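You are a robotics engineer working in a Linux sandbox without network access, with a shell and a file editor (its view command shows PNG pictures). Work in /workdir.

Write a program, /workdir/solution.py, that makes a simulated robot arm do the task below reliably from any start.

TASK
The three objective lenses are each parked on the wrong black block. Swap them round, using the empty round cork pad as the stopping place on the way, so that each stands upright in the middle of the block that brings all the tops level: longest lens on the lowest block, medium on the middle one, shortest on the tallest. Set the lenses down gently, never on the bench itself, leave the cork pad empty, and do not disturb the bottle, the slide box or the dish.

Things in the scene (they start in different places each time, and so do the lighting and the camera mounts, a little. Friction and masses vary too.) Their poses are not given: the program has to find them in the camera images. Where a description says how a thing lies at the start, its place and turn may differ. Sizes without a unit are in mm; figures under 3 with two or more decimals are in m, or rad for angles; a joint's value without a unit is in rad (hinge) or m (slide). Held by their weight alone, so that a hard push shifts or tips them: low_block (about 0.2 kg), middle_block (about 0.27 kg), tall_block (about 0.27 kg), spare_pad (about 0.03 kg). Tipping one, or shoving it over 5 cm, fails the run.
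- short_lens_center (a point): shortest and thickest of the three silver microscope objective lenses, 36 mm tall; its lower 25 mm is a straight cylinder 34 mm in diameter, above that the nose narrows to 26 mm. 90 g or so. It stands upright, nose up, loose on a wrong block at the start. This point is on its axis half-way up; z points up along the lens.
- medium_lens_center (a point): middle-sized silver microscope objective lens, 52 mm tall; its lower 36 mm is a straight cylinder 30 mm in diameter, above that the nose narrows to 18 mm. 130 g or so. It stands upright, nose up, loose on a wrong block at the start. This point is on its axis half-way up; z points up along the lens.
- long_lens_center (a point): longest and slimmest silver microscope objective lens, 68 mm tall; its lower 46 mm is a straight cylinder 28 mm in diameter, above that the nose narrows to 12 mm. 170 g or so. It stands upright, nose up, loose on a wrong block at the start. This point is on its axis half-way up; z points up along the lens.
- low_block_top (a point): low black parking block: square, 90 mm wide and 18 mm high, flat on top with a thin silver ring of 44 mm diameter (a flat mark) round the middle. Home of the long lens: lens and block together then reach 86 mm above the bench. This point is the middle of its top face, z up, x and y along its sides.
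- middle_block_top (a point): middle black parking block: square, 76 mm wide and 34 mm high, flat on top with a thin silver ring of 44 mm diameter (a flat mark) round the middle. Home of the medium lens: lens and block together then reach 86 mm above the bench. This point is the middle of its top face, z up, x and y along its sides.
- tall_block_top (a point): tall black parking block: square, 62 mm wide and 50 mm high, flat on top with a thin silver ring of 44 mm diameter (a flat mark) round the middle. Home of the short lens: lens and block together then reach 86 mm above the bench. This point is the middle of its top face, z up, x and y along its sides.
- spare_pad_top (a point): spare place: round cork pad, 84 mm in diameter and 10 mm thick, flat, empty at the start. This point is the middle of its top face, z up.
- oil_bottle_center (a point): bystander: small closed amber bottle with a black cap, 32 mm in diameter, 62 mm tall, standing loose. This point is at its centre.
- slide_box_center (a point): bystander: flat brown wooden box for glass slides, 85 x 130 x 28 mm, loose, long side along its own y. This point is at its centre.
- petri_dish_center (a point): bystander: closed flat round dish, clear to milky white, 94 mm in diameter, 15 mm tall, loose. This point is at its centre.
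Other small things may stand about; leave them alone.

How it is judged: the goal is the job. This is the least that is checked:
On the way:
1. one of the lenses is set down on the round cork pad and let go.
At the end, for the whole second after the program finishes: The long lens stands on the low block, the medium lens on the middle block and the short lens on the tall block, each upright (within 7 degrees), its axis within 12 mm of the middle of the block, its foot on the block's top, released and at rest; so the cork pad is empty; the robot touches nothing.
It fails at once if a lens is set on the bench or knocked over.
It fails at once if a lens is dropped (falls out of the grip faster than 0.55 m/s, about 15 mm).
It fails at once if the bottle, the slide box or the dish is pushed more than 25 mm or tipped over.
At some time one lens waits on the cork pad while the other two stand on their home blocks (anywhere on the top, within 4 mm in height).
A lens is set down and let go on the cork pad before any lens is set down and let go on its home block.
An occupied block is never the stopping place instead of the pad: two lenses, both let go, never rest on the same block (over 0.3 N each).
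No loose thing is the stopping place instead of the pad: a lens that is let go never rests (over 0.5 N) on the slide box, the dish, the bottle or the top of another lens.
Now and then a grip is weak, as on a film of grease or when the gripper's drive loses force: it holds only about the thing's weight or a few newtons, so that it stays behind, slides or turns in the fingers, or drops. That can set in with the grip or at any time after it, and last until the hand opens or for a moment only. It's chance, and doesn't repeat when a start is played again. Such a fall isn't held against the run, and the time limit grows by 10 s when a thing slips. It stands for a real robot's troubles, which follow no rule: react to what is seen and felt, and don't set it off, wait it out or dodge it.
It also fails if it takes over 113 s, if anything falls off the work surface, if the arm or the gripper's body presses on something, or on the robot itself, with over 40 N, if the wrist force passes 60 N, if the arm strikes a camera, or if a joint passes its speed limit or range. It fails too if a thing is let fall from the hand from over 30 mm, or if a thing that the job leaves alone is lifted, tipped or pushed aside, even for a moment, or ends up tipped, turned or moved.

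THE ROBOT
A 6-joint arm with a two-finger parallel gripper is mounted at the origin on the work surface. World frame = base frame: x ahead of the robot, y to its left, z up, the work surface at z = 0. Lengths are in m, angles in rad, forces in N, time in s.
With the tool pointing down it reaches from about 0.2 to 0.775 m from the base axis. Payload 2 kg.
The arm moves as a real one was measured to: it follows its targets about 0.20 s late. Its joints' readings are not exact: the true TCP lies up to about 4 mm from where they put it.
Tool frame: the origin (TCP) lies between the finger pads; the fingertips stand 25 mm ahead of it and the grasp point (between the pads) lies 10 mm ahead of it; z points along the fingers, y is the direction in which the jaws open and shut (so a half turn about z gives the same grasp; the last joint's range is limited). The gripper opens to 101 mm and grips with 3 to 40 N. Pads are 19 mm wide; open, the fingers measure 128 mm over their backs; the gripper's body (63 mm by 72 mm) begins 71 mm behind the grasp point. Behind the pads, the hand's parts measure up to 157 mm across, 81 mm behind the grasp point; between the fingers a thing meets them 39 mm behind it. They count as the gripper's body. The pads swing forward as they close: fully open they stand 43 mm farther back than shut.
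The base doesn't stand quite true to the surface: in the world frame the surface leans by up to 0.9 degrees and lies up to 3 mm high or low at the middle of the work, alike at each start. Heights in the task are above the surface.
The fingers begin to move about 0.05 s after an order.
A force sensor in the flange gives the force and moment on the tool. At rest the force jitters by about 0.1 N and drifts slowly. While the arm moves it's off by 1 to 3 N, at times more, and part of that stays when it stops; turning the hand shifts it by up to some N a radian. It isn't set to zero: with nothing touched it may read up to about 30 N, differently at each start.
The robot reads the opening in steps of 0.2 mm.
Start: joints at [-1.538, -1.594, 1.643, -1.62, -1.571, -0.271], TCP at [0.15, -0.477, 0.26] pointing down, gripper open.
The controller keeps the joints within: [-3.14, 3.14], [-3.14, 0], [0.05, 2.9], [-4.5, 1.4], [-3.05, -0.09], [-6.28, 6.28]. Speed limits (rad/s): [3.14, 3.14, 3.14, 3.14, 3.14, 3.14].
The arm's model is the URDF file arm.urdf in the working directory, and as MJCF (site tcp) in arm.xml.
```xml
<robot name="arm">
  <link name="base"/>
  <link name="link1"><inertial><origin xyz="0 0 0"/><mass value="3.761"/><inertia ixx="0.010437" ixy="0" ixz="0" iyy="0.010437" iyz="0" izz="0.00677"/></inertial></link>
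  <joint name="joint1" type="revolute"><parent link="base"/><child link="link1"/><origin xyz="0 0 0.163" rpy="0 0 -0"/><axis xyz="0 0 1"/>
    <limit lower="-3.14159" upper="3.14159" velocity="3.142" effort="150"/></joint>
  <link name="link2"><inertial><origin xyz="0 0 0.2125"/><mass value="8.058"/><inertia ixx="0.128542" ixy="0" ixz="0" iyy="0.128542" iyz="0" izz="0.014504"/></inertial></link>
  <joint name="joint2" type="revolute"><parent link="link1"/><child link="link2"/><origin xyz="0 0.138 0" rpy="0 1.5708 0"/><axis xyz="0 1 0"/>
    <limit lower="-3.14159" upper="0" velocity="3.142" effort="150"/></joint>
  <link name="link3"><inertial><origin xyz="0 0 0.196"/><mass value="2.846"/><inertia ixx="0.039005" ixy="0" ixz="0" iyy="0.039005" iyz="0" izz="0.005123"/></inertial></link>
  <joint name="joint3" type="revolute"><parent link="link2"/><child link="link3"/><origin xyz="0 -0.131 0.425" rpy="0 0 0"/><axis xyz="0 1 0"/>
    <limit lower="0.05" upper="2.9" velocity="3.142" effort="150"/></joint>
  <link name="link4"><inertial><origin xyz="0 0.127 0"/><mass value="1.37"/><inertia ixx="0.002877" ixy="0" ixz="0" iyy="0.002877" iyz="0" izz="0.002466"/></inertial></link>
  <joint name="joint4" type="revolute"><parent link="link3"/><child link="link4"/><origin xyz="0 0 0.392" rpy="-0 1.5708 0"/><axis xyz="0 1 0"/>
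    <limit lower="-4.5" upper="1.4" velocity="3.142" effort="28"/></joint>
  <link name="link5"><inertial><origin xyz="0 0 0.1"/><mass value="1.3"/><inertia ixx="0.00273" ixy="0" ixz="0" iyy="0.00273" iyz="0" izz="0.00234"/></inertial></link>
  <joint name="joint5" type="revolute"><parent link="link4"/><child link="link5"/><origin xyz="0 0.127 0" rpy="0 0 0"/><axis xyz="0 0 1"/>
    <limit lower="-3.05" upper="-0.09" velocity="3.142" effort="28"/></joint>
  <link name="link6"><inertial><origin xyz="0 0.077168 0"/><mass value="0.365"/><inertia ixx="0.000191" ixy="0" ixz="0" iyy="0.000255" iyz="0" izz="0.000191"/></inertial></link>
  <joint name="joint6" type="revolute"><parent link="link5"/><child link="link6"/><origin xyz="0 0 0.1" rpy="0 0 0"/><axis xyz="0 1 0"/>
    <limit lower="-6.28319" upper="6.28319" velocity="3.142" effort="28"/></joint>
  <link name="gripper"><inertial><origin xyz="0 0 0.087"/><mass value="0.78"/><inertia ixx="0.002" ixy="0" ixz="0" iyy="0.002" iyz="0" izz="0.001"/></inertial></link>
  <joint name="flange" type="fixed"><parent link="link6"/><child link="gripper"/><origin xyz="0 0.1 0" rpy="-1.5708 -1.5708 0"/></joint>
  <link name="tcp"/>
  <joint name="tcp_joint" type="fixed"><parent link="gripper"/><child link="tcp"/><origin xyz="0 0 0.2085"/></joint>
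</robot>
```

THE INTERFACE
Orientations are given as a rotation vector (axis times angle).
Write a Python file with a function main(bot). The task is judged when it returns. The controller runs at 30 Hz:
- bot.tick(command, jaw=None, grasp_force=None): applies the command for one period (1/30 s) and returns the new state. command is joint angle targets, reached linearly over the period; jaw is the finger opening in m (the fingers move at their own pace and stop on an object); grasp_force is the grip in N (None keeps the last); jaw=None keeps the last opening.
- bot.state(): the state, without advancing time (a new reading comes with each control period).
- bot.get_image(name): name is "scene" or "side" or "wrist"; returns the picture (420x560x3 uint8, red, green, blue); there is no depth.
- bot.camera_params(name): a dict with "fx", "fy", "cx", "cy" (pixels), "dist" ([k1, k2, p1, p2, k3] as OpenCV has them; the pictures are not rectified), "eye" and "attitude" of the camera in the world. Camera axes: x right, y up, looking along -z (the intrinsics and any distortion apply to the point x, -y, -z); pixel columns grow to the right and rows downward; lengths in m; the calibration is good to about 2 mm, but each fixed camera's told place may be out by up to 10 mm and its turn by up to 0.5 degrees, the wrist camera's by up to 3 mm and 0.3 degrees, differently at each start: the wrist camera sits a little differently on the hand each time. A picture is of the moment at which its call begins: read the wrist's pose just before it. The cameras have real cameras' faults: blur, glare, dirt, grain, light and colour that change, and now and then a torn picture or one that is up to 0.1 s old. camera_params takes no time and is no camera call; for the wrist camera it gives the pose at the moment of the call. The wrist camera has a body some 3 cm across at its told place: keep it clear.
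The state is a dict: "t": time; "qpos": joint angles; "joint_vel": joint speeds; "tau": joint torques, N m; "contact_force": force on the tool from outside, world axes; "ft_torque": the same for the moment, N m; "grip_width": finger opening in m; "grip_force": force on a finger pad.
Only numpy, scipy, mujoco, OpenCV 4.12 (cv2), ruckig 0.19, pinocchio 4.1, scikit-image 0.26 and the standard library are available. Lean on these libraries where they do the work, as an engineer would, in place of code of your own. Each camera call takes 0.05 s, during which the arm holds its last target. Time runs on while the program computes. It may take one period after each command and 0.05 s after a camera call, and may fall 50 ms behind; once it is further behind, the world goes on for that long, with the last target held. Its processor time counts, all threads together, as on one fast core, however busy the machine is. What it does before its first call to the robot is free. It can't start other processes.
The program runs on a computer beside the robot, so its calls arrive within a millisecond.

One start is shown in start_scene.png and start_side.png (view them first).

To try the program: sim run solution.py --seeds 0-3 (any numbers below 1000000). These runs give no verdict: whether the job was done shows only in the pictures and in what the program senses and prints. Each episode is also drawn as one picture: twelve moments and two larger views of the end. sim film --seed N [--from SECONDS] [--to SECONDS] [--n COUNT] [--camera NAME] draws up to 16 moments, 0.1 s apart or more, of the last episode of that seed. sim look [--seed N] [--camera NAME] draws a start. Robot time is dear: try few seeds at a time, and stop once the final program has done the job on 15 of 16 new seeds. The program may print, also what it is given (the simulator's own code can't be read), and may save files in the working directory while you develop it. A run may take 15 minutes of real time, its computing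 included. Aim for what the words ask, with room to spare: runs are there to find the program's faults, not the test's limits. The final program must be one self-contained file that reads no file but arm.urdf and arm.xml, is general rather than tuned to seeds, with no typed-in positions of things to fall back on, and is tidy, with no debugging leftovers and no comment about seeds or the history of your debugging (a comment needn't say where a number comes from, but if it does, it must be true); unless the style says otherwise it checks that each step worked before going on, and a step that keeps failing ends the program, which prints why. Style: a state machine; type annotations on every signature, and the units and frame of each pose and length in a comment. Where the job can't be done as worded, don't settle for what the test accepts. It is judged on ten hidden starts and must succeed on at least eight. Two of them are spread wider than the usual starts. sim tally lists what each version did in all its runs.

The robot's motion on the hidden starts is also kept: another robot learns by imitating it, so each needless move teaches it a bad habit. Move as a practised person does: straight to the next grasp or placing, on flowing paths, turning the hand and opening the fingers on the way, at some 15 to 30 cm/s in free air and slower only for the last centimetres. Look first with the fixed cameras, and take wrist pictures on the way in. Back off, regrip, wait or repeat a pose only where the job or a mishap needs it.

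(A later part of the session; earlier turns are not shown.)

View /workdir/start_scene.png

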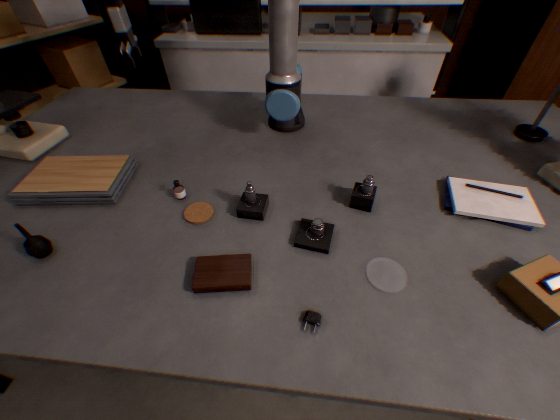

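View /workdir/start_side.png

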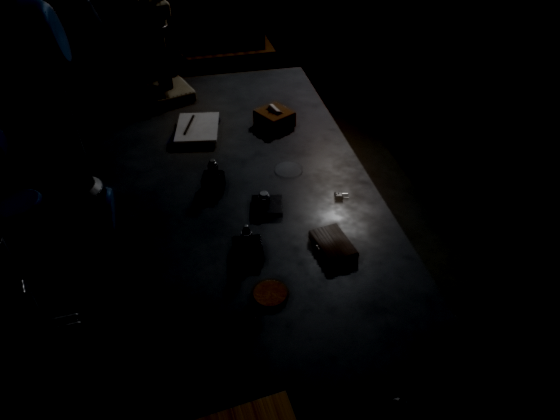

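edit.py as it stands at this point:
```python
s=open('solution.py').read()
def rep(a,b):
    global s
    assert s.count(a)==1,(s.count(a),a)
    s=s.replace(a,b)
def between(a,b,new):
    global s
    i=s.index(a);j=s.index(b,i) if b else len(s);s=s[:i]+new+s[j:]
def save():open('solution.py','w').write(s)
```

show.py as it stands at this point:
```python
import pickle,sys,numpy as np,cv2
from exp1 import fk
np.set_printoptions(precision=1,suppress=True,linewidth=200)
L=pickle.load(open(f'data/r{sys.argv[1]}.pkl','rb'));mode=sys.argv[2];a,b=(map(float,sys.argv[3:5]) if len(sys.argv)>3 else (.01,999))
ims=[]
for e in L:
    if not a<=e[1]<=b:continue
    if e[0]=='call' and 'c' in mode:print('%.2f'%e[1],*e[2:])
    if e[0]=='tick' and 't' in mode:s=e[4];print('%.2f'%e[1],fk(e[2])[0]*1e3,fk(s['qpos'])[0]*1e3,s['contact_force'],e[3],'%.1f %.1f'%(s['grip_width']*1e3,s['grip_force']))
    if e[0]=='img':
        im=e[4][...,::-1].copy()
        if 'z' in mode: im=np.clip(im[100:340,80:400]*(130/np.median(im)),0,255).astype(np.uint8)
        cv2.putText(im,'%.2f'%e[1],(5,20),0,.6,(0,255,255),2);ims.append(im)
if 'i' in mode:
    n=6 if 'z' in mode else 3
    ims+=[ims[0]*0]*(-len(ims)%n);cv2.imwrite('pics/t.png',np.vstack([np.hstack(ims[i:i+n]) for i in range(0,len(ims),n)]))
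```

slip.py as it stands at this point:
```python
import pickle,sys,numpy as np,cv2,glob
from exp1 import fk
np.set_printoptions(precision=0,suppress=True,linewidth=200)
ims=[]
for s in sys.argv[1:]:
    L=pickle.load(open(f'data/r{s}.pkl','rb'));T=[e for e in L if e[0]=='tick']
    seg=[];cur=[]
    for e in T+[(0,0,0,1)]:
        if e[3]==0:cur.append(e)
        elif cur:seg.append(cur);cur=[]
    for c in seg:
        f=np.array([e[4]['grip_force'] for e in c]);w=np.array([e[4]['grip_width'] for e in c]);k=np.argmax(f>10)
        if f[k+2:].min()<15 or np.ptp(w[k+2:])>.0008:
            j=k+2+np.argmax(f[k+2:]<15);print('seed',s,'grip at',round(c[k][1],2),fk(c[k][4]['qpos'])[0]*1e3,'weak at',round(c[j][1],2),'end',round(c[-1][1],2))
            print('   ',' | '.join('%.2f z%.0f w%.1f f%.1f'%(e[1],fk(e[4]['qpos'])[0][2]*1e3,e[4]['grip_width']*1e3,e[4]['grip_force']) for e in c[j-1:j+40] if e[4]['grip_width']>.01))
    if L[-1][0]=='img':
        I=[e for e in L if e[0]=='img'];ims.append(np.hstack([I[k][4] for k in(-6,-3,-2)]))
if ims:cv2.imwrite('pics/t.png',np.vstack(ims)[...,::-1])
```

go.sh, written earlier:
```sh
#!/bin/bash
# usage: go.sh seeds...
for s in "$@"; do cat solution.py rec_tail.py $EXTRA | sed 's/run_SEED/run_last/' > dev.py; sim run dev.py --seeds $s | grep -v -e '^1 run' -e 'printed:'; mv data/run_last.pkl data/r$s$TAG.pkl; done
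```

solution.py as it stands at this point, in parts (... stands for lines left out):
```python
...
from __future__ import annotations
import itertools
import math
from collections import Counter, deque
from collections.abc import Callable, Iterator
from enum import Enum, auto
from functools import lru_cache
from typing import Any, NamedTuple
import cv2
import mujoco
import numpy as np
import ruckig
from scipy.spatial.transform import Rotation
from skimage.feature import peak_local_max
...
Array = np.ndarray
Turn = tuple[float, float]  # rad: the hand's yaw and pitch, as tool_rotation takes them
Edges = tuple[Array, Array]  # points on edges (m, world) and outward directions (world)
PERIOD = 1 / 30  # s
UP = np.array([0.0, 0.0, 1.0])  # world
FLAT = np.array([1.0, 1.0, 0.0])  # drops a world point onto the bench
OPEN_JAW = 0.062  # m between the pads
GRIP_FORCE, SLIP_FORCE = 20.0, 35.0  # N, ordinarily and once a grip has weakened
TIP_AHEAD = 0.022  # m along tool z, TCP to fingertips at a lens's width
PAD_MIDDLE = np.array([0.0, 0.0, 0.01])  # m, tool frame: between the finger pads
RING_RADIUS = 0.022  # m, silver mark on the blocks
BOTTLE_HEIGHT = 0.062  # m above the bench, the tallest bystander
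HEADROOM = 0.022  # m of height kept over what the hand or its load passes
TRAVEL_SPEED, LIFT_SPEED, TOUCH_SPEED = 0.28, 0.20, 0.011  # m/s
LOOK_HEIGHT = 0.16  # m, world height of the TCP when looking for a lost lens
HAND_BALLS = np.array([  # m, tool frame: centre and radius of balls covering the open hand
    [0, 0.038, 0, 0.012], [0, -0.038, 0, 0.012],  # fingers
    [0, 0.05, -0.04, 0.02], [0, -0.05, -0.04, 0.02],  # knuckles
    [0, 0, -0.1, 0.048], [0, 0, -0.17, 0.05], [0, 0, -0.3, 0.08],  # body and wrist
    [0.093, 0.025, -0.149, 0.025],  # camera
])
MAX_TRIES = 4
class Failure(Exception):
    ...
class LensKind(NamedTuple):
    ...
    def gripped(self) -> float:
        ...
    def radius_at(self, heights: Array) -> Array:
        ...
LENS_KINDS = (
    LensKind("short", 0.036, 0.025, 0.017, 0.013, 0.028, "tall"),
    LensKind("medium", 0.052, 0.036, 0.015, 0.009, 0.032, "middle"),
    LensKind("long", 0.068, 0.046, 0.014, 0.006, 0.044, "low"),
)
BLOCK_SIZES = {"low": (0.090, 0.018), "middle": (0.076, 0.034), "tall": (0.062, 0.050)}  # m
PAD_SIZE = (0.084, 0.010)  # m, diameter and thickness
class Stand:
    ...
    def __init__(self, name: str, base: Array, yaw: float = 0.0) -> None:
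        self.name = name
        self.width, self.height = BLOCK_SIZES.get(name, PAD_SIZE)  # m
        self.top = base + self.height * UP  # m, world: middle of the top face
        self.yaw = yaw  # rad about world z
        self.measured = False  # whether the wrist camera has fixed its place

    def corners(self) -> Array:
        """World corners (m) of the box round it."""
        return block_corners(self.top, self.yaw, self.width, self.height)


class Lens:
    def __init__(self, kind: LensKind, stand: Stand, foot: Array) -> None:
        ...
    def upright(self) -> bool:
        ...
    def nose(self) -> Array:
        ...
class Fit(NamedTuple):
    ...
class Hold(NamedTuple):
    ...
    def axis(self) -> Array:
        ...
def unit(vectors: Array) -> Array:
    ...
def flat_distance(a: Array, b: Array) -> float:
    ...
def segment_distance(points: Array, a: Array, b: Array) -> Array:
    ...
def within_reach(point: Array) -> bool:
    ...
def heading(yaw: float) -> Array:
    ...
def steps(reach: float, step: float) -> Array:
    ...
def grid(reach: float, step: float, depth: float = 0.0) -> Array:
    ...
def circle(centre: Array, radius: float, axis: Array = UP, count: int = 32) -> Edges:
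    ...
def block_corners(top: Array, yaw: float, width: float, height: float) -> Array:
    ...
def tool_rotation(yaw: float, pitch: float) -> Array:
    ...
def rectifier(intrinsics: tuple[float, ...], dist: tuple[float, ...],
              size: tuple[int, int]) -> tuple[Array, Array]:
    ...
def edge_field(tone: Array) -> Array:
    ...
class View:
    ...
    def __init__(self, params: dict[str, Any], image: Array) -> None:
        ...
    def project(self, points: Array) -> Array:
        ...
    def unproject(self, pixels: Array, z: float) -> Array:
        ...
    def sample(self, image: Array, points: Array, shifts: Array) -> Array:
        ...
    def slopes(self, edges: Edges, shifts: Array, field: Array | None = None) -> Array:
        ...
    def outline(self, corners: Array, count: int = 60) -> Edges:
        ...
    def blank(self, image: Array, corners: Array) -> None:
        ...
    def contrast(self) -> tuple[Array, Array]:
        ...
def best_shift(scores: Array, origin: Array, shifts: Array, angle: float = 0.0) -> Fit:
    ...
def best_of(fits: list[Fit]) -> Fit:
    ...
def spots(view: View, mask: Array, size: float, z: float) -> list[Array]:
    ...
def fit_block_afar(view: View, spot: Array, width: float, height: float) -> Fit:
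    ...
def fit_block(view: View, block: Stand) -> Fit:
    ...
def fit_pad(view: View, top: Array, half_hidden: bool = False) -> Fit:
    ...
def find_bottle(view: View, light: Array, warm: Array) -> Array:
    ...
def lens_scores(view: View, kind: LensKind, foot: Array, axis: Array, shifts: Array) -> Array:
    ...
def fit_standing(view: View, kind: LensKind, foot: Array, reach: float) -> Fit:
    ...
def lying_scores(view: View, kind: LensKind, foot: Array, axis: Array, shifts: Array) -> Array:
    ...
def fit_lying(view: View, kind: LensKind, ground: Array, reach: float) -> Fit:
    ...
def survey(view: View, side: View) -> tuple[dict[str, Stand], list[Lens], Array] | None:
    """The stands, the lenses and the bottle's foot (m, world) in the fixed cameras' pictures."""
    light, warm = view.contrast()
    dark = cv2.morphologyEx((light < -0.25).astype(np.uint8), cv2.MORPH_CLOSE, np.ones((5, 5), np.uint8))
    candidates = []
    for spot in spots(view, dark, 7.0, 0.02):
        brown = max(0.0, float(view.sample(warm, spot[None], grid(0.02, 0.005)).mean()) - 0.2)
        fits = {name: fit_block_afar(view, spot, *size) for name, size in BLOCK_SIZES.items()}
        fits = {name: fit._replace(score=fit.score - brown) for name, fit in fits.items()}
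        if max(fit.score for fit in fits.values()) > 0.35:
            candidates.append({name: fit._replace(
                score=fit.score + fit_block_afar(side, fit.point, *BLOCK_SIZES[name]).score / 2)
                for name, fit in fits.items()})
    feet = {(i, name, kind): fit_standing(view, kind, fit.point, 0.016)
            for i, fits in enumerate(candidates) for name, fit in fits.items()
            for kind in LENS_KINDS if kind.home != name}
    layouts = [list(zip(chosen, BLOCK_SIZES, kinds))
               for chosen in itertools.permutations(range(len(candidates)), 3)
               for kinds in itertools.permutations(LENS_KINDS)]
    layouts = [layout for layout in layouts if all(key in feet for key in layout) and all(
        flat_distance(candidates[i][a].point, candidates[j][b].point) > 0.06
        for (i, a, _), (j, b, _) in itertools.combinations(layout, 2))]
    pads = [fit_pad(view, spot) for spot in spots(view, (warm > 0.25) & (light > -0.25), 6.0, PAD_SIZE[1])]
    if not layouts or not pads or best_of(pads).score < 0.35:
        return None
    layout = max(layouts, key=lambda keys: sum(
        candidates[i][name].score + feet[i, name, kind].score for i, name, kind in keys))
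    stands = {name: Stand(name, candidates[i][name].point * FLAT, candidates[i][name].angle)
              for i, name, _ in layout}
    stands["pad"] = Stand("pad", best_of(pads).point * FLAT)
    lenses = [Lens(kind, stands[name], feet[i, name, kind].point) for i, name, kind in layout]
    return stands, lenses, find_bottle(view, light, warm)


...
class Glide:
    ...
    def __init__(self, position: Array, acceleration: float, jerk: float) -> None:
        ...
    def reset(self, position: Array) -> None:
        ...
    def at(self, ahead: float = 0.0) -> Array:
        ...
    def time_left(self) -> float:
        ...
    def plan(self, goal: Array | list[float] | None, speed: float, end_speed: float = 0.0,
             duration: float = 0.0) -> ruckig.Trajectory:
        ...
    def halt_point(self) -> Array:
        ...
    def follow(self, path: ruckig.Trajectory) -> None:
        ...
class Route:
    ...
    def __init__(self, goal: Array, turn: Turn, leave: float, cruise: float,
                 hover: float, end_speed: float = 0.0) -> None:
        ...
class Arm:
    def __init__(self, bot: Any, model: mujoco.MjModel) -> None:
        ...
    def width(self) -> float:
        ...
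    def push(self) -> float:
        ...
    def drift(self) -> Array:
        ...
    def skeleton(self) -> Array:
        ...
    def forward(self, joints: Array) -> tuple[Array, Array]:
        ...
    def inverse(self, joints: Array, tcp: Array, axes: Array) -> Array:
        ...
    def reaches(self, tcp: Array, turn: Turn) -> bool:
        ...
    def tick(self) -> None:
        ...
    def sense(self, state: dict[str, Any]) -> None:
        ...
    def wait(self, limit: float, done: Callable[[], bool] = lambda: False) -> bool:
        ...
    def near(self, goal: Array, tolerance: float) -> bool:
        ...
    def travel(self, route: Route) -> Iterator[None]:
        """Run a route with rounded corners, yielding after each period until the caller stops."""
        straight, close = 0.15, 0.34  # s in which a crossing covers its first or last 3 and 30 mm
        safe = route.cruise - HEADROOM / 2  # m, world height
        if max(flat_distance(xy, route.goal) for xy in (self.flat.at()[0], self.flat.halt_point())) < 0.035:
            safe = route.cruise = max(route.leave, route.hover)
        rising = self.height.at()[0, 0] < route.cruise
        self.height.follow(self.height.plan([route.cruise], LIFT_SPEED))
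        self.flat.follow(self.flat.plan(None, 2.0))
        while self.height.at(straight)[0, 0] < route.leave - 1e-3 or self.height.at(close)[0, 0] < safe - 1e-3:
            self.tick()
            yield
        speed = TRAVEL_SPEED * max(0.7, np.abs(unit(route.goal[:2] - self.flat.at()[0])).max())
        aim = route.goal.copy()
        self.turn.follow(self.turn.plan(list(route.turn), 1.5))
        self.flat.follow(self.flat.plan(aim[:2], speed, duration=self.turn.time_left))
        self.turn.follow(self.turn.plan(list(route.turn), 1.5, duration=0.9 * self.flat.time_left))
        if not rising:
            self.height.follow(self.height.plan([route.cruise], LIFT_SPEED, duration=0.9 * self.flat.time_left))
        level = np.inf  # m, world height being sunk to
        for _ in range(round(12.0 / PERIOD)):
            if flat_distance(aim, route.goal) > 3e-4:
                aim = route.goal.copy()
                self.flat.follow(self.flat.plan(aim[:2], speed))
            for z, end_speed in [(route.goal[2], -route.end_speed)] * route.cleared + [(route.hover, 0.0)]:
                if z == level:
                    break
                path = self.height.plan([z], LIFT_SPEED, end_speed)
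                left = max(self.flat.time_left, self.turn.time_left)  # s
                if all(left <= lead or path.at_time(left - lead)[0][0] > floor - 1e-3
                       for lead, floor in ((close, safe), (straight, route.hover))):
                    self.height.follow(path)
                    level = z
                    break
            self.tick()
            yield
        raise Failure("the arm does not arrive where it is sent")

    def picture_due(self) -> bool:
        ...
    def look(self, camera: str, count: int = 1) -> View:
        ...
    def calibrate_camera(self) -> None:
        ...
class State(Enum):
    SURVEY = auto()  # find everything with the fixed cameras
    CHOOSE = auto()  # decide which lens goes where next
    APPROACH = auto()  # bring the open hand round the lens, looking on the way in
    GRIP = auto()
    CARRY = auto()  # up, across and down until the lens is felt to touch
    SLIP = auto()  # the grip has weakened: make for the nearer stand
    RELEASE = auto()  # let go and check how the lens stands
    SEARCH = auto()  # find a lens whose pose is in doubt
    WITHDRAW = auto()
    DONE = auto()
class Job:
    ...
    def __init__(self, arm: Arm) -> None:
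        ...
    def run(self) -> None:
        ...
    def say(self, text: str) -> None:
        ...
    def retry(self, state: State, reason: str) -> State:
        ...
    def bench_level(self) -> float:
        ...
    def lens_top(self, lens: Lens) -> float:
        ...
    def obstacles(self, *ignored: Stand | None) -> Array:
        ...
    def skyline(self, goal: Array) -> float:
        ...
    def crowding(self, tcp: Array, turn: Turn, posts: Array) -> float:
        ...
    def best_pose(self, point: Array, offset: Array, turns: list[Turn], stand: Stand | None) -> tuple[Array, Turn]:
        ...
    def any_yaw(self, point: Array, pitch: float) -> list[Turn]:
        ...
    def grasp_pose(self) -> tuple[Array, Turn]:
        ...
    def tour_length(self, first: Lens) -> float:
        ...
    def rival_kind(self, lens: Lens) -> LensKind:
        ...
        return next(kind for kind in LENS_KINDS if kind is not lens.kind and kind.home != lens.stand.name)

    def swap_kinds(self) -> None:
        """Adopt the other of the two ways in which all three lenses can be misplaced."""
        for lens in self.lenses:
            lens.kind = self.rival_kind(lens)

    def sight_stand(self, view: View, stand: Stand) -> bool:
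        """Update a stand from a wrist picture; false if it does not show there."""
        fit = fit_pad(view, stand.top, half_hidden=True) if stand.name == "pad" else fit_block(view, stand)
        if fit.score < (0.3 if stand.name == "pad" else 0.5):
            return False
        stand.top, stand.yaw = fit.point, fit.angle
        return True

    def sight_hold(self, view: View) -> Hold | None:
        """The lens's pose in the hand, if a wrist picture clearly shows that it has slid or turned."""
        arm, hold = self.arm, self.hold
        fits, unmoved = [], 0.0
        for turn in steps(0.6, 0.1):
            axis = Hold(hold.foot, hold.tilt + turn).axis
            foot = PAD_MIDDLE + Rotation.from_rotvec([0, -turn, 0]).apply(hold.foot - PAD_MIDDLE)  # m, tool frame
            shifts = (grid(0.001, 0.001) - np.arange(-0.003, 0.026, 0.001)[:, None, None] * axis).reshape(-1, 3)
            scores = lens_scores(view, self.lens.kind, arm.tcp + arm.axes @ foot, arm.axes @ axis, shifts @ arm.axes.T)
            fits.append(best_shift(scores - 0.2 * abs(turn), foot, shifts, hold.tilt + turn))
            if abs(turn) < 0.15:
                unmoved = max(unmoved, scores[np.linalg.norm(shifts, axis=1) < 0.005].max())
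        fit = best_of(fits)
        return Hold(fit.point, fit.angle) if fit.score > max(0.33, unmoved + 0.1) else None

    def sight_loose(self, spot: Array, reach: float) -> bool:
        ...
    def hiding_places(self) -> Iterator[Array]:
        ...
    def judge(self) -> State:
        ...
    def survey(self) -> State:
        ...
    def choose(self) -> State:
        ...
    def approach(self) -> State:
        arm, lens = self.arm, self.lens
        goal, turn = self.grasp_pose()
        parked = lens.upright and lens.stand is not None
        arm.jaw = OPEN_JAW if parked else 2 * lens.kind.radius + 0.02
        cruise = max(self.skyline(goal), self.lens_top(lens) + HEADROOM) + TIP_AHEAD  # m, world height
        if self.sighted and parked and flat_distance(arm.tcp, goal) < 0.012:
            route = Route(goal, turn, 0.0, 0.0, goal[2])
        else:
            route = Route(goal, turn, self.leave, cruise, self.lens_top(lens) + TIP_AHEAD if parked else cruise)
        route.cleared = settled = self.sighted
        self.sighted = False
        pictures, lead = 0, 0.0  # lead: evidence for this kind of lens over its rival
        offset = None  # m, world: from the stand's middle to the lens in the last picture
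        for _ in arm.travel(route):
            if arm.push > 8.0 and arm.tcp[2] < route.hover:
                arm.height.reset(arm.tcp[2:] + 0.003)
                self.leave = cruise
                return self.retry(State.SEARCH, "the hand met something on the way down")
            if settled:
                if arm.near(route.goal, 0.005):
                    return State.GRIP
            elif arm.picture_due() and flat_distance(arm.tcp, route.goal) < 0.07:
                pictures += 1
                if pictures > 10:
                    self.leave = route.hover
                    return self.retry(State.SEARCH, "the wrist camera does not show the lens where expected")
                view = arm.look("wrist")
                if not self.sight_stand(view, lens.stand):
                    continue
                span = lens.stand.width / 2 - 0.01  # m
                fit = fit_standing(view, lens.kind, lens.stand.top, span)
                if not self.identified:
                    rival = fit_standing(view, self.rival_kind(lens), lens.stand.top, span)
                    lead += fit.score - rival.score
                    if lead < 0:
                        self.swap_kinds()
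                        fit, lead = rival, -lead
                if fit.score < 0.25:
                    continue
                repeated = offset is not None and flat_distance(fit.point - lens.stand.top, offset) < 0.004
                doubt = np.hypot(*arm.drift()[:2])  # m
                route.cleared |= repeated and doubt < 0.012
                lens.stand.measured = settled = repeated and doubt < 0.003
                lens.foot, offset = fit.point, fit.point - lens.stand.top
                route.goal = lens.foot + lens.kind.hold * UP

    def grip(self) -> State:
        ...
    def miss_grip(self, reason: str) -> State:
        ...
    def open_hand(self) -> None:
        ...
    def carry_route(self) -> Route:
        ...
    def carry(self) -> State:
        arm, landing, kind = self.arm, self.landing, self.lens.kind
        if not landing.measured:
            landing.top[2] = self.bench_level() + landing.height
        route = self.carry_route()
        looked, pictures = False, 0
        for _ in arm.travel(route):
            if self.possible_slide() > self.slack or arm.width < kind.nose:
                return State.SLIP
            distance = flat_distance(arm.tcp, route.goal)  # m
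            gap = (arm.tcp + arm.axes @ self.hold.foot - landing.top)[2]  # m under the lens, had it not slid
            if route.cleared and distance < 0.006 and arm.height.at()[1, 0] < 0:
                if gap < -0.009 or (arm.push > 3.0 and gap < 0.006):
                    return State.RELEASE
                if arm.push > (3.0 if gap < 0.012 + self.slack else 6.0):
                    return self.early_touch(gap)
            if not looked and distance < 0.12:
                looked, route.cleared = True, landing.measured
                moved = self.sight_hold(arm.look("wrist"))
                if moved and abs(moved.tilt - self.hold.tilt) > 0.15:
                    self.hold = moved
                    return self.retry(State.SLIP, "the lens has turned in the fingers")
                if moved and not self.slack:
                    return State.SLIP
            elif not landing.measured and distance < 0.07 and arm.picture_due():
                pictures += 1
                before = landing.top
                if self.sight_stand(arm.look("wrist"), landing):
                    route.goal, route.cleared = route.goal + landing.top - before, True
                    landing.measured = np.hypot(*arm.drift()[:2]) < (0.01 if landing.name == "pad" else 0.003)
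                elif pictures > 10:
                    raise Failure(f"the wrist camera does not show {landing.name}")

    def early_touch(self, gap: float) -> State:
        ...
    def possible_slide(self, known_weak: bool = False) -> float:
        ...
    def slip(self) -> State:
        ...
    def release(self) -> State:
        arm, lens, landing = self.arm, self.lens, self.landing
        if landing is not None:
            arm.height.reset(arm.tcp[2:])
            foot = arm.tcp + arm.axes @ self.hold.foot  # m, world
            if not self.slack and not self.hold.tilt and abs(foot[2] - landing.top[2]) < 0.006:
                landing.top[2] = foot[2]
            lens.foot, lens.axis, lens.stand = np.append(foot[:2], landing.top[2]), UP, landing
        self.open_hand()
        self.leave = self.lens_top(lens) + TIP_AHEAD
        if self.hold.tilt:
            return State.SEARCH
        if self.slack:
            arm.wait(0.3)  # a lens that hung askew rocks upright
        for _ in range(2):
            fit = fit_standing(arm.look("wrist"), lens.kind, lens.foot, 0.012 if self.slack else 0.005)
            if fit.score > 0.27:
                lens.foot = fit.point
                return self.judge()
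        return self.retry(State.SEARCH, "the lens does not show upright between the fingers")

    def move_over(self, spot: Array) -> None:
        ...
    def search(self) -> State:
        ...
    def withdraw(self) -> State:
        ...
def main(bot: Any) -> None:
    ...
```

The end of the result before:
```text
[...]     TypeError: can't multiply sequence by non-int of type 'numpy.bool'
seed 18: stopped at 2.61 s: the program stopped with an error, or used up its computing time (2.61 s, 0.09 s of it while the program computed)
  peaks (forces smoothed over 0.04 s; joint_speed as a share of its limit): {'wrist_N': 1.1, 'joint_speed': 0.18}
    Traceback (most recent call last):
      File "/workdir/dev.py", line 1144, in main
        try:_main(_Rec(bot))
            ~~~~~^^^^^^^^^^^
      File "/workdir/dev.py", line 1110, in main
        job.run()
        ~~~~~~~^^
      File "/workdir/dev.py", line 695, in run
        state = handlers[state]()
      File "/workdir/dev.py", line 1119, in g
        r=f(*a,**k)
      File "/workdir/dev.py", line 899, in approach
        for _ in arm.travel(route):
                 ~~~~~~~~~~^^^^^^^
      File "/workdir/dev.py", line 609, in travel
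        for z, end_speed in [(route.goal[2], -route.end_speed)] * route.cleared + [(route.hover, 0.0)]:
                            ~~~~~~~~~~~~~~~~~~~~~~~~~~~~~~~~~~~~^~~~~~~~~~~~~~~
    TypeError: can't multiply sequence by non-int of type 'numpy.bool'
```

```bash
cd /workdir; python - <<'E'
from edit import *
rep('''            for z, end_speed in [(route.goal[2], -route.end_speed)] * route.cleared + [(route.hover, 0.0)]:
''','''            descents = [(route.goal[2], -route.end_speed)] if route.cleared else []
            for z, end_speed in descents + [(route.hover, 0.0)]:
''')
rep('.score / 2)','.score / 3)')
rep("lens.stand.measured = settled = repeated and doubt < 0.003","lens.stand.measured = settled = bool(repeated and doubt < 0.003)")
save()
E
./go.sh 10 | grep -v drawn | tee o.txt; grep -q Trace o.txt || ./go.sh 11 12 18 19 | grep -v drawn; python show.py 10 c
```

```text
seed 10: ran (38.68 s, 0.12 s of it while the program computed)
  peaks (forces smoothed over 0.04 s; joint_speed as a share of its limit): {'wrist_N': 15.08, 'joint_speed': 0.27}
      4.2 s  the grip on the long lens is slipping
      4.7 s  long lens does not yet stand in the middle of pad
      8.2 s  long lens stands on pad, 0.4 mm from the middle
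     15.7 s  medium lens stands on middle, 1.1 mm from the middle
     20.7 s  short lens stands on tall, 1.7 mm from the middle
     25.3 s  the grip on the long lens is slipping
     37.4 s  giving up: the arm does not arrive where it is sent
seed 11: ran (29.25 s, 0.12 s of it while the program computed)
  peaks (forces smoothed over 0.04 s; joint_speed as a share of its limit): {'wrist_N': 18.35, 'joint_speed': 0.2}
      7.6 s  short lens stands on pad, 0.4 mm from the middle
     14.9 s  long lens stands on low, 2.5 mm from the middle
     19.9 s  medium lens stands on middle, 0.1 mm from the middle
     27.1 s  short lens stands on tall, 3.7 mm from the middle
     27.9 s  all three lenses are home
seed 12: ran (28.23 s, 0.07 s of it while the program computed)
  peaks (forces smoothed over 0.04 s; joint_speed as a share of its limit): {'wrist_N': 16.29, 'joint_speed': 0.23}
      7.8 s  medium lens stands on pad, 0.1 mm from the middle
     13.1 s  short lens stands on tall, 0.6 mm from the middle
     20.6 s  long lens stands on low, 1.3 mm from the middle
     26.0 s  medium lens stands on middle, 0.1 mm from the middle
     26.9 s  all three lenses are home
seed 18: ran (26.99 s, 0.07 s of it while the program computed)
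  peaks (forces smoothed over 0.04 s; joint_speed as a share of its limit): {'wrist_N': 14.51, 'joint_speed': 0.21}
      7.3 s  long lens stands on pad, 0.8 mm from the middle
     12.2 s  medium lens stands on middle, 1.6 mm from the middle
     18.9 s  short lens stands on tall, 0.9 mm from the middle
     24.7 s  long lens stands on low, 0.5 mm from the middle
     25.7 s  all three lenses are home
seed 19: ran (27.52 s, 0.12 s of it while the program computed)
  peaks (forces smoothed over 0.04 s; joint_speed as a share of its limit): {'wrist_N': 11.36, 'joint_speed': 0.25}
      6.4 s  long lens stands on pad, 1.0 mm from the middle
     12.1 s  medium lens stands on middle, 0.6 mm from the middle
     19.1 s  short lens stands on tall, 2.1 mm from the middle
     25.3 s  long lens stands on low, 0.4 mm from the middle
     26.2 s  all three lenses are home
2.23 fit_block ['middle'] [0.58, [416.6, -91.1, 29.5], 0.39]
2.23 fit_standing ['short'] [0.24, [425.4, -80.3, 29.5], 0.0]
2.23 fit_standing ['long'] [0.35, [431.4, -91.9, 29.5], 0.0]
2.45 fit_block ['middle'] [0.73, [407.8, -100.1, 24.2], 0.35]
2.45 fit_standing ['long'] [0.38, [419.8, -103.7, 24.2], 0.0]
2.45 fit_standing ['short'] [0.32, [409.8, -98.5, 24.2], 0.0]
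2.67 fit_block ['middle'] [0.86, [413.1, -99.8, 31.0], 0.35]
2.67 fit_standing ['long'] [0.49, [423.9, -104.6, 31.0], 0.0]
2.67 fit_standing ['short'] [0.3, [413.1, -100.2, 31.0], 0.0]
2.88 fit_block ['middle'] [0.86, [414.2, -97.9, 31.0], 0.35]
2.88 fit_standing ['long'] [0.44, [424.2, -102.3, 31.0], 0.0]
2.88 fit_standing ['short'] [0.32, [414.2, -98.7, 31.0], 0.0]
3.10 fit_block ['middle'] [0.83, [413.9, -99.2, 32.5], 0.36]
3.10 fit_standing ['long'] [0.4, [424.7, -104.0, 32.5], 0.0]
3.10 fit_standing ['short'] [0.3, [413.9, -98.4, 32.5], 0.0]
3.62 approach [] State.GRIP
4.02 grip [] State.CARRY
4.22 carry [] State.SLIP
4.48 slip [] State.RELEASE
4.65 fit_standing ['long'] [0.43, [425.1, -103.6, 32.5], 0.0]
4.65 release [] State.APPROACH
4.73 approach [] State.GRIP
5.10 grip [] State.CARRY
6.43 sight_hold [] None
6.65 fit_pad [] [0.68, [674.4, -211.7, 8.5], 0.0]
6.87 fit_pad [] [0.72, [684.4, -216.7, 8.5], 0.0]
7.08 fit_pad [] [0.74, [678.4, -214.2, 8.5], 0.0]
8.00 carry [] State.RELEASE
8.17 fit_standing ['long'] [0.31, [678.7, -214.5, 9.3], 0.0]
8.17 release [] State.CHOOSE
8.17 choose [] State.APPROACH
10.48 fit_block ['tall'] [0.69, [545.4, 240.6, 48.5], -0.14]
10.48 fit_standing ['medium'] [0.32, [543.4, 249.0, 48.5], 0.0]
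10.70 fit_block ['tall'] [0.71, [542.5, 243.3, 41.0], -0.16]
10.70 fit_standing ['medium'] [0.28, [541.3, 250.5, 41.0], 0.0]
10.92 fit_block ['tall'] [0.76, [546.9, 241.8, 47.8], -0.16]
10.92 fit_standing ['medium'] [0.32, [545.7, 248.2, 47.8], 0.0]
11.13 fit_block ['tall'] [0.76, [546.6, 243.1, 46.2], -0.16]
11.13 fit_standing ['medium'] [0.47, [545.4, 249.5, 46.2], 0.0]
11.35 fit_block ['tall'] [0.85, [543.9, 240.9, 43.2], -0.14]
11.35 fit_standing ['medium'] [0.5, [542.3, 248.1, 43.2], 0.0]
12.00 approach [] State.GRIP
12.37 grip [] State.CARRY
14.07 sight_hold [] None
15.48 carry [] State.RELEASE
15.65 fit_standing ['medium'] [0.42, [414.8, -98.4, 28.7], 0.0]
15.65 release [] State.CHOOSE
15.65 choose [] State.APPROACH
16.80 fit_block ['low'] [0.55, [544.4, 2.1, 17.2], -0.33]
16.80 fit_standing ['short'] [0.48, [546.4, 15.7, 17.2], 0.0]
17.02 fit_block ['low'] [0.63, [532.8, -6.5, 14.3], -0.31]
17.02 fit_standing ['short'] [0.44, [531.6, 4.7, 14.3], 0.0]
17.23 fit_block ['low'] [0.72, [537.9, -5.1, 16.5], -0.33]
17.23 fit_standing ['short'] [0.52, [535.5, 4.5, 16.5], 0.0]
18.12 approach [] State.GRIP
18.45 grip [] State.CARRY
19.52 sight_hold [] None
20.53 carry [] State.RELEASE
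20.70 fit_standing ['short'] [0.5, [545.5, 241.5, 47.4], 0.0]
20.70 release [] State.CHOOSE
20.70 choose [] State.APPROACH
22.85 fit_pad [] [0.62, [675.9, -209.2, 9.3], 0.0]
22.85 fit_standing ['long'] [0.26, [681.5, -227.6, 9.3], 0.0]
23.07 fit_pad [] [0.69, [676.9, -210.7, 9.3], 0.0]
23.07 fit_standing ['long'] [0.25, [685.7, -242.3, 9.3], 0.0]
23.28 fit_pad [] [0.71, [676.9, -211.7, 9.3], 0.0]
23.28 fit_standing ['long'] [0.32, [678.1, -210.1, 9.3], 0.0]
23.50 fit_pad [] [0.71, [677.9, -214.7, 9.3], 0.0]
23.50 fit_standing ['long'] [0.37, [679.1, -213.1, 9.3], 0.0]
23.72 fit_pad [] [0.71, [677.9, -214.2, 9.3], 0.0]
23.72 fit_standing ['long'] [0.37, [679.1, -213.4, 9.3], 0.0]
24.60 approach [] State.GRIP
25.00 grip [] State.CARRY
25.33 carry [] State.SLIP
25.33 slip [] State.CARRY
25.37 sight_hold [] None
```

```bash
cd /workdir; python slip.py 10 | cut -c1-900; python - <<'E'
from edit import *
rep("level = np.inf  # m, world height being sunk to","sinking = None  # world height (m) and end speed (m/s) of the descent under way")
rep("if z == level:","if (z, end_speed) == sinking:")
rep("                    level = z\n","                    sinking = (z, end_speed)\n")
rep('''        self.measured = False  # whether the wrist camera has fixed its place
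''','''        self.measured = False  # whether the wrist camera has fixed its place
        self.level_variance = 0.003**2  # m^2, of the top's world height

    def blend_level(self, z: float, deviation: float) -> None:
        """Take in a reading (m) of the top's world height that is good to a deviation (m)."""
        gain = self.level_variance / (self.level_variance + deviation**2)
        self.top = self.top + gain * (z - self.top[2]) * UP
        self.level_variance *= 1 - gain
''')
between('    def sight_stand(','    def sight_hold','''    def sight_stand(self, view: View, stand: Stand) -> Array | None:
        """Update a stand from a wrist picture, and return where its top (m, world) shows there."""
        fit = fit_pad(view, stand.top, half_hidden=True) if stand.name == "pad" else fit_block(view, stand)
        if fit.score < (0.3 if stand.name == "pad" else 0.5):
            return None
        stand.top, stand.yaw = np.append(fit.point[:2], stand.top[2]), fit.angle
        if stand.name != "pad":
            stand.blend_level(fit.point[2], 0.001 + np.linalg.norm(self.arm.drift() * [0.1, 0.1, 0.4]))
        return fit.point

''')
rep('''                if not self.sight_stand(view, lens.stand):
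                    continue
                span = lens.stand.width / 2 - 0.01  # m
                fit = fit_standing(view, lens.kind, lens.stand.top, span)
''','''                top = self.sight_stand(view, lens.stand)
                if top is None:
                    continue
                fit = fit_standing(view, lens.kind, top + placed, span)
''')
rep("self.rival_kind(lens), lens.stand.top, span)","self.rival_kind(lens), top + placed, span)")
rep("flat_distance(fit.point - lens.stand.top, offset)","flat_distance(fit.point - top, offset)")
rep("                lens.foot, offset = fit.point, fit.point - lens.stand.top\n","                offset = fit.point - top\n                lens.foot = lens.stand.top + offset\n")
rep('''        for _ in arm.travel(route):
            if arm.push > 8.0''','''        on_pad = lens.stand is self.stands["pad"]
        placed = lens.foot - lens.stand.top if on_pad else np.zeros(3)
        span = 0.012 if on_pad or not parked else lens.stand.width / 2 - 0.01
        for _ in arm.travel(route):
            if arm.push > 8.0''')
rep('if self.sight_stand(arm.look("wrist"), landing):','if self.sight_stand(arm.look("wrist"), landing) is not None:')
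rep("                landing.top[2] = foot[2]\n","                landing.blend_level(foot[2], 0.0015)\n")
save()
E
cat > drop.py <<'E'
_F={'n':0,'t0':None}
_PLAN=PLAN
def _fault(s,j,f):
    t=_NOW[0]
    if j==0 and _F['t0'] is None:_F['t0']=t;_F['n']+=1
    if j!=0:_F['t0']=None
    if j==0 and _F['n'] in _PLAN:
        kind,dt=_PLAN[_F['n']]
        if kind=='drop' and dt<t-_F['t0']<dt+.2:return .04,f
        if kind=='weak' and dt<t-_F['t0']:return j,3
    return j,f
E
inj(){ sed "s/=PLAN/=$2/" drop.py > inj.py; EXTRA=inj.py TAG=d ./go.sh $1; }; declare -f inj > inj.sh
inj 21 "{1:('weak',.85),3:('weak',1.6),4:('drop',1.7)}"; python show.py 21d c | tail -40
```

```text
seed 10 grip at 3.98 [ 425. -104.   77.] weak at 4.22 end 4.48
    4.18 z77 w27.3 f16.9 | 4.22 z77 w27.3 f13.3 | 4.25 z78 w27.5 f12.6 | 4.28 z78 w27.5 f12.2 | 4.32 z79 w27.5 f12.0 | 4.35 z79 w27.5 f12.2 | 4.38 z79 w27.5 f12.3 | 4.42 z78 w27.5 f12.3 | 4.45 z78 w27.5 f12.2 | 4.48 z78 w27.5 f12.2
seed 10 grip at 24.97 [ 679. -213.   54.] weak at 25.03 end 37.38
    25.00 z54 w27.2 f18.2 | 25.03 z54 w27.2 f18.2 | 25.07 z54 w27.2 f18.2 | 25.10 z54 w27.2 f18.2 | 25.13 z54 w27.2 f18.2 | 25.17 z54 w27.2 f18.0 | 25.20 z54 w27.2 f18.1 | 25.23 z54 w27.2 f18.0 | 25.27 z55 w27.2 f17.3 | 25.30 z57 w27.2 f16.4 | 25.33 z59 w27.2 f15.3 | 25.37 z62 w26.2 f39.6 | 25.45 z71 w26.2 f39.6 | 25.48 z75 w26.2 f39.6 | 25.52 z79 w26.2 f39.6 | 25.55 z83 w26.2 f39.6 | 25.58 z88 w26.2 f39.6 | 25.62 z92 w26.2 f39.6 | 25.65 z97 w26.2 f39.6 | 25.68 z102 w26.2 f39.6 | 25.72 z107 w26.2 f39.6 | 25.75 z111 w26.2 f39.6 | 25.78 z115 w26.2 f39.6 | 25.82 z118 w26.2 f39.6 | 25.85 z120 w26.2 f39.6 | 25.88 z122 w26.2 f39.6 | 25.92 z123 w26.2 f39.6 | 25.95 z123 w26.2 f39.6 | 25.98 z122 w26.2 f39.6 | 26.02 z120 w26.2 f39.6 | 26.05 z118 w26.2 f39.6 | 26.08 z115 w26.2 f39.6 | 26.12 z112 w26.2 f39.6 | 26.15 z108 w26.2 f39.6 | 26.18 z104 w26.2 f39.6 | 26.22 z100 w26.2 f39.6 | 26.25 z96 w26.2
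seed 21: ran (34.78 s, 0.1 s of it while the program computed)
  peaks (forces smoothed over 0.04 s; joint_speed as a share of its limit): {'wrist_N': 17.33, 'joint_speed': 0.23}
      4.3 s  the grip on the long lens is slipping
      8.4 s  long lens does not yet stand in the middle of pad
     13.2 s  long lens stands on pad, 1.6 mm from the middle
     17.3 s  the grip on the medium lens is slipping
     21.6 s  medium lens stands on middle, 1.3 mm from the middle
     26.4 s  the grip on the short lens is slipping
     27.2 s  short lens stands on tall, 0.5 mm from the middle
     32.5 s  long lens stands on low, 1.8 mm from the middle
     33.5 s  all three lenses are home
seed 21 drawn, picture: /workdir/pics/film_49_21.png
17.27 slip [] State.CARRY
17.87 sight_hold [] None
21.18 carry [] State.RELEASE
21.65 fit_standing ['medium'] [0.43, [553.0, -264.2, 33.9], 0.0]
21.65 release [] State.CHOOSE
21.65 choose [] State.APPROACH
23.37 fit_block ['low'] [0.59, [520.2, 82.6, 19.5], -0.36]
23.37 fit_standing ['short'] [0.47, [513.8, 83.0, 19.5], 0.0]
23.58 fit_block ['low'] [0.71, [521.9, 73.3, 16.2], -0.4]
23.58 fit_standing ['short'] [0.5, [515.5, 68.5, 16.2], 0.0]
23.80 fit_block ['low'] [0.84, [522.2, 74.0, 17.4], -0.4]
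23.80 fit_standing ['short'] [0.48, [515.8, 68.4, 17.4], 0.0]
24.02 fit_block ['low'] [0.84, [522.8, 75.9, 17.2], -0.4]
24.02 fit_standing ['short'] [0.56, [516.4, 71.1, 17.2], 0.0]
24.67 approach [] State.GRIP
25.00 grip [] State.CARRY
25.73 sight_hold [] None
26.45 carry [] State.SLIP
26.45 slip [] State.CARRY
26.48 sight_hold [] None
26.70 carry [] State.RELEASE
27.17 fit_standing ['short'] [0.45, [652.7, 150.6, 47.1], 0.0]
27.17 release [] State.CHOOSE
27.17 choose [] State.APPROACH
28.18 fit_pad [] [0.63, [576.9, 295.0, 7.7], 0.0]
28.18 fit_standing ['long'] [0.22, [564.8, 293.0, 7.7], 0.0]
28.40 fit_pad [] [0.66, [579.9, 292.0, 7.7], 0.0]
28.40 fit_standing ['long'] [0.2, [568.2, 300.0, 7.7], 0.0]
28.62 fit_pad [] [0.74, [578.9, 295.0, 7.7], 0.0]
28.62 fit_standing ['long'] [0.37, [578.0, 295.8, 7.7], 0.0]
28.83 fit_pad [] [0.75, [577.9, 296.5, 7.7], 0.0]
28.83 fit_standing ['long'] [0.36, [577.8, 297.3, 7.7], 0.0]
29.62 approach [] State.GRIP
30.02 grip [] State.CARRY
31.15 sight_hold [] None
32.37 carry [] State.RELEASE
32.53 fit_standing ['long'] [0.31, [523.6, 77.6, 17.0], 0.0]
32.53 release [] State.CHOOSE
32.53 choose [] State.WITHDRAW
33.48 withdraw [] State.DONE
```

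```bash
cd /workdir; cat > mf.py <<'E'
import pickle,sys,numpy as np,glob
for f_ in sorted(glob.glob('data/r*[0-9].pkl')):
    L=pickle.load(open(f_,'rb'));T=[e for e in L if e[0]=='tick'];seg=[];cur=[]
    for e in T+[(0,0,0,1)]:
        if e[3]==0:cur.append(e)
        elif cur:seg.append(cur);cur=[]
    o=[]
    for c in seg:
        f=np.array([e[4]['grip_force'] for e in c]);k=np.argmax(f>16);o.append('w%.1f %.1f>%.1f d%.1f'%(c[k+1][4]['grip_width']*1e3,f[k+1],f[k+1:].min(),np.diff(f[k+1:]).min()))
    print(f_[6:-4],' | '.join(o))
E
python mf.py; . ./inj.sh; inj 0 "{1:('drop',1.6)}"; python show.py 0d ci 4.9 9 | head -40
```

View /workdir/pics/t.png

```text
0 w29.2 19.0>18.7 d-0.2 | w33.1 18.5>18.2 d-0.3 | w27.2 18.7>18.2 d-0.3 | w29.4 17.9>17.9 d-0.0
1 w27.2 18.2>17.9 d-0.2 | w29.2 18.7>18.4 d-0.2 | w33.1 19.4>19.0 d-0.2 | w27.2 18.3>18.1 d-0.2
10 w27.3 17.5>12.0 d-3.6 | w27.3 17.6>17.6 d-0.1 | w29.4 18.7>18.3 d-0.3 | w33.1 18.2>18.1 d-0.1 | w27.2 18.2>15.3 d-1.1
11 w33.1 18.9>18.5 d-0.3 | w27.2 18.2>16.4 d-0.9 | w29.2 18.1>17.9 d-0.3 | w33.1 18.2>18.0 d-0.2
12 w29.2 18.9>18.4 d-0.3 | w33.1 17.8>17.8 d-0.1 | w27.2 18.3>17.9 d-0.3 | w29.2 18.4>18.1 d-0.3
13 w27.2 18.7>18.4 d-0.2 | w29.2 18.8>18.4 d-0.3 | w33.1 18.4>18.2 d-0.2 | w27.2 18.3>18.0 d-0.2
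14 w33.1 18.5>6.5 d-5.4 | w27.3 17.6>17.5 d-0.1 | w29.2 18.4>18.1 d-0.3 | w33.0 18.6>18.3 d-0.2
15 w29.4 17.8>17.8 d-0.0 | w33.1 18.7>18.3 d-0.2 | w27.2 18.7>0.0 d-8.8
16 w27.2 18.4>18.1 d-0.3 | w29.2 18.9>18.6 d-0.2 | w33.1 18.1>18.0 d-0.1 | w27.2 17.9>17.9 d-0.0
17 w27.3 17.5>8.7 d-4.1
18 w27.2 18.6>18.1 d-0.3 | w29.2 18.6>18.3 d-0.2 | w33.1 17.1>17.1 d-0.1 | w27.2 18.4>18.1 d-0.2
19 w27.3 17.7>17.7 d-0.0 | w29.2 18.9>18.5 d-0.2 | w33.0 18.8>18.4 d-0.3 | w27.2 18.0>17.8 d-0.2
2 w29.2 19.0>18.6 d-0.2 | w33.1 19.6>19.2 d-0.1 | w27.2 17.8>17.7 d-0.1 | w29.2 18.2>18.0 d-0.3
3 w29.2 18.8>18.4 d-0.2 | w33.1 18.7>18.4 d-0.3 | w27.3 17.3>17.3 d-0.1 | w29.4 17.8>17.8 d-0.0
4 w29.2 18.7>0.0 d-11.1
5 w33.1 18.7>18.4 d-0.3 | w27.2 18.8>18.5 d-0.2 | w29.2 18.8>18.5 d-0.2 | w33.3 17.1>17.1 d-0.1
6 w33.1 17.8>17.8 d-0.1 | w27.2 18.5>18.1 d-0.3 | w29.2 18.7>18.2 d-0.3 | w33.1 17.4>17.3 d-0.0
7 w29.2 17.8>3.6 d-6.9
8 w33.1 17.4>17.3 d-0.1 | w27.2 18.3>18.0 d-0.3 | w29.2 18.8>7.3 d-4.3
9 w29.2 18.9>18.5 d-0.2 | w33.1 18.0>18.0 d-0.0 | w27.2 18.8>18.4 d-0.2 | w29.4 17.8>17.7 d-0.1
seed 0: ran (29.4 s, 0.12 s of it while the program computed)
  peaks (forces smoothed over 0.04 s; joint_speed as a share of its limit): {'wrist_N': 12.65, 'joint_speed': 0.18}
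      4.0 s  the grip on the medium lens is slipping
      4.4 s  medium lens does not yet stand in the middle of pad
      8.2 s  medium lens stands on pad, 1.6 mm from the middle
     13.7 s  short lens stands on tall, 0.4 mm from the middle
     21.2 s  long lens stands on low, 0.5 mm from the middle
     27.2 s  medium lens stands on middle, 0.8 mm from the middle
     28.1 s  all three lenses are home
seed 0 drawn, picture: /workdir/pics/film_50_0.png
6.28 sight_hold [] None
6.50 fit_pad [] [0.66, [569.3, -61.4, 9.5], 0.0]
6.72 fit_pad [] [0.68, [569.3, -57.9, 9.5], 0.0]
6.93 fit_pad [] [0.7, [569.3, -55.4, 9.5], 0.0]
7.98 carry [] State.RELEASE
8.15 fit_standing ['medium'] [0.31, [570.9, -55.4, 7.8], 0.0]
8.15 release [] State.CHOOSE
8.15 choose [] State.APPROACH
```

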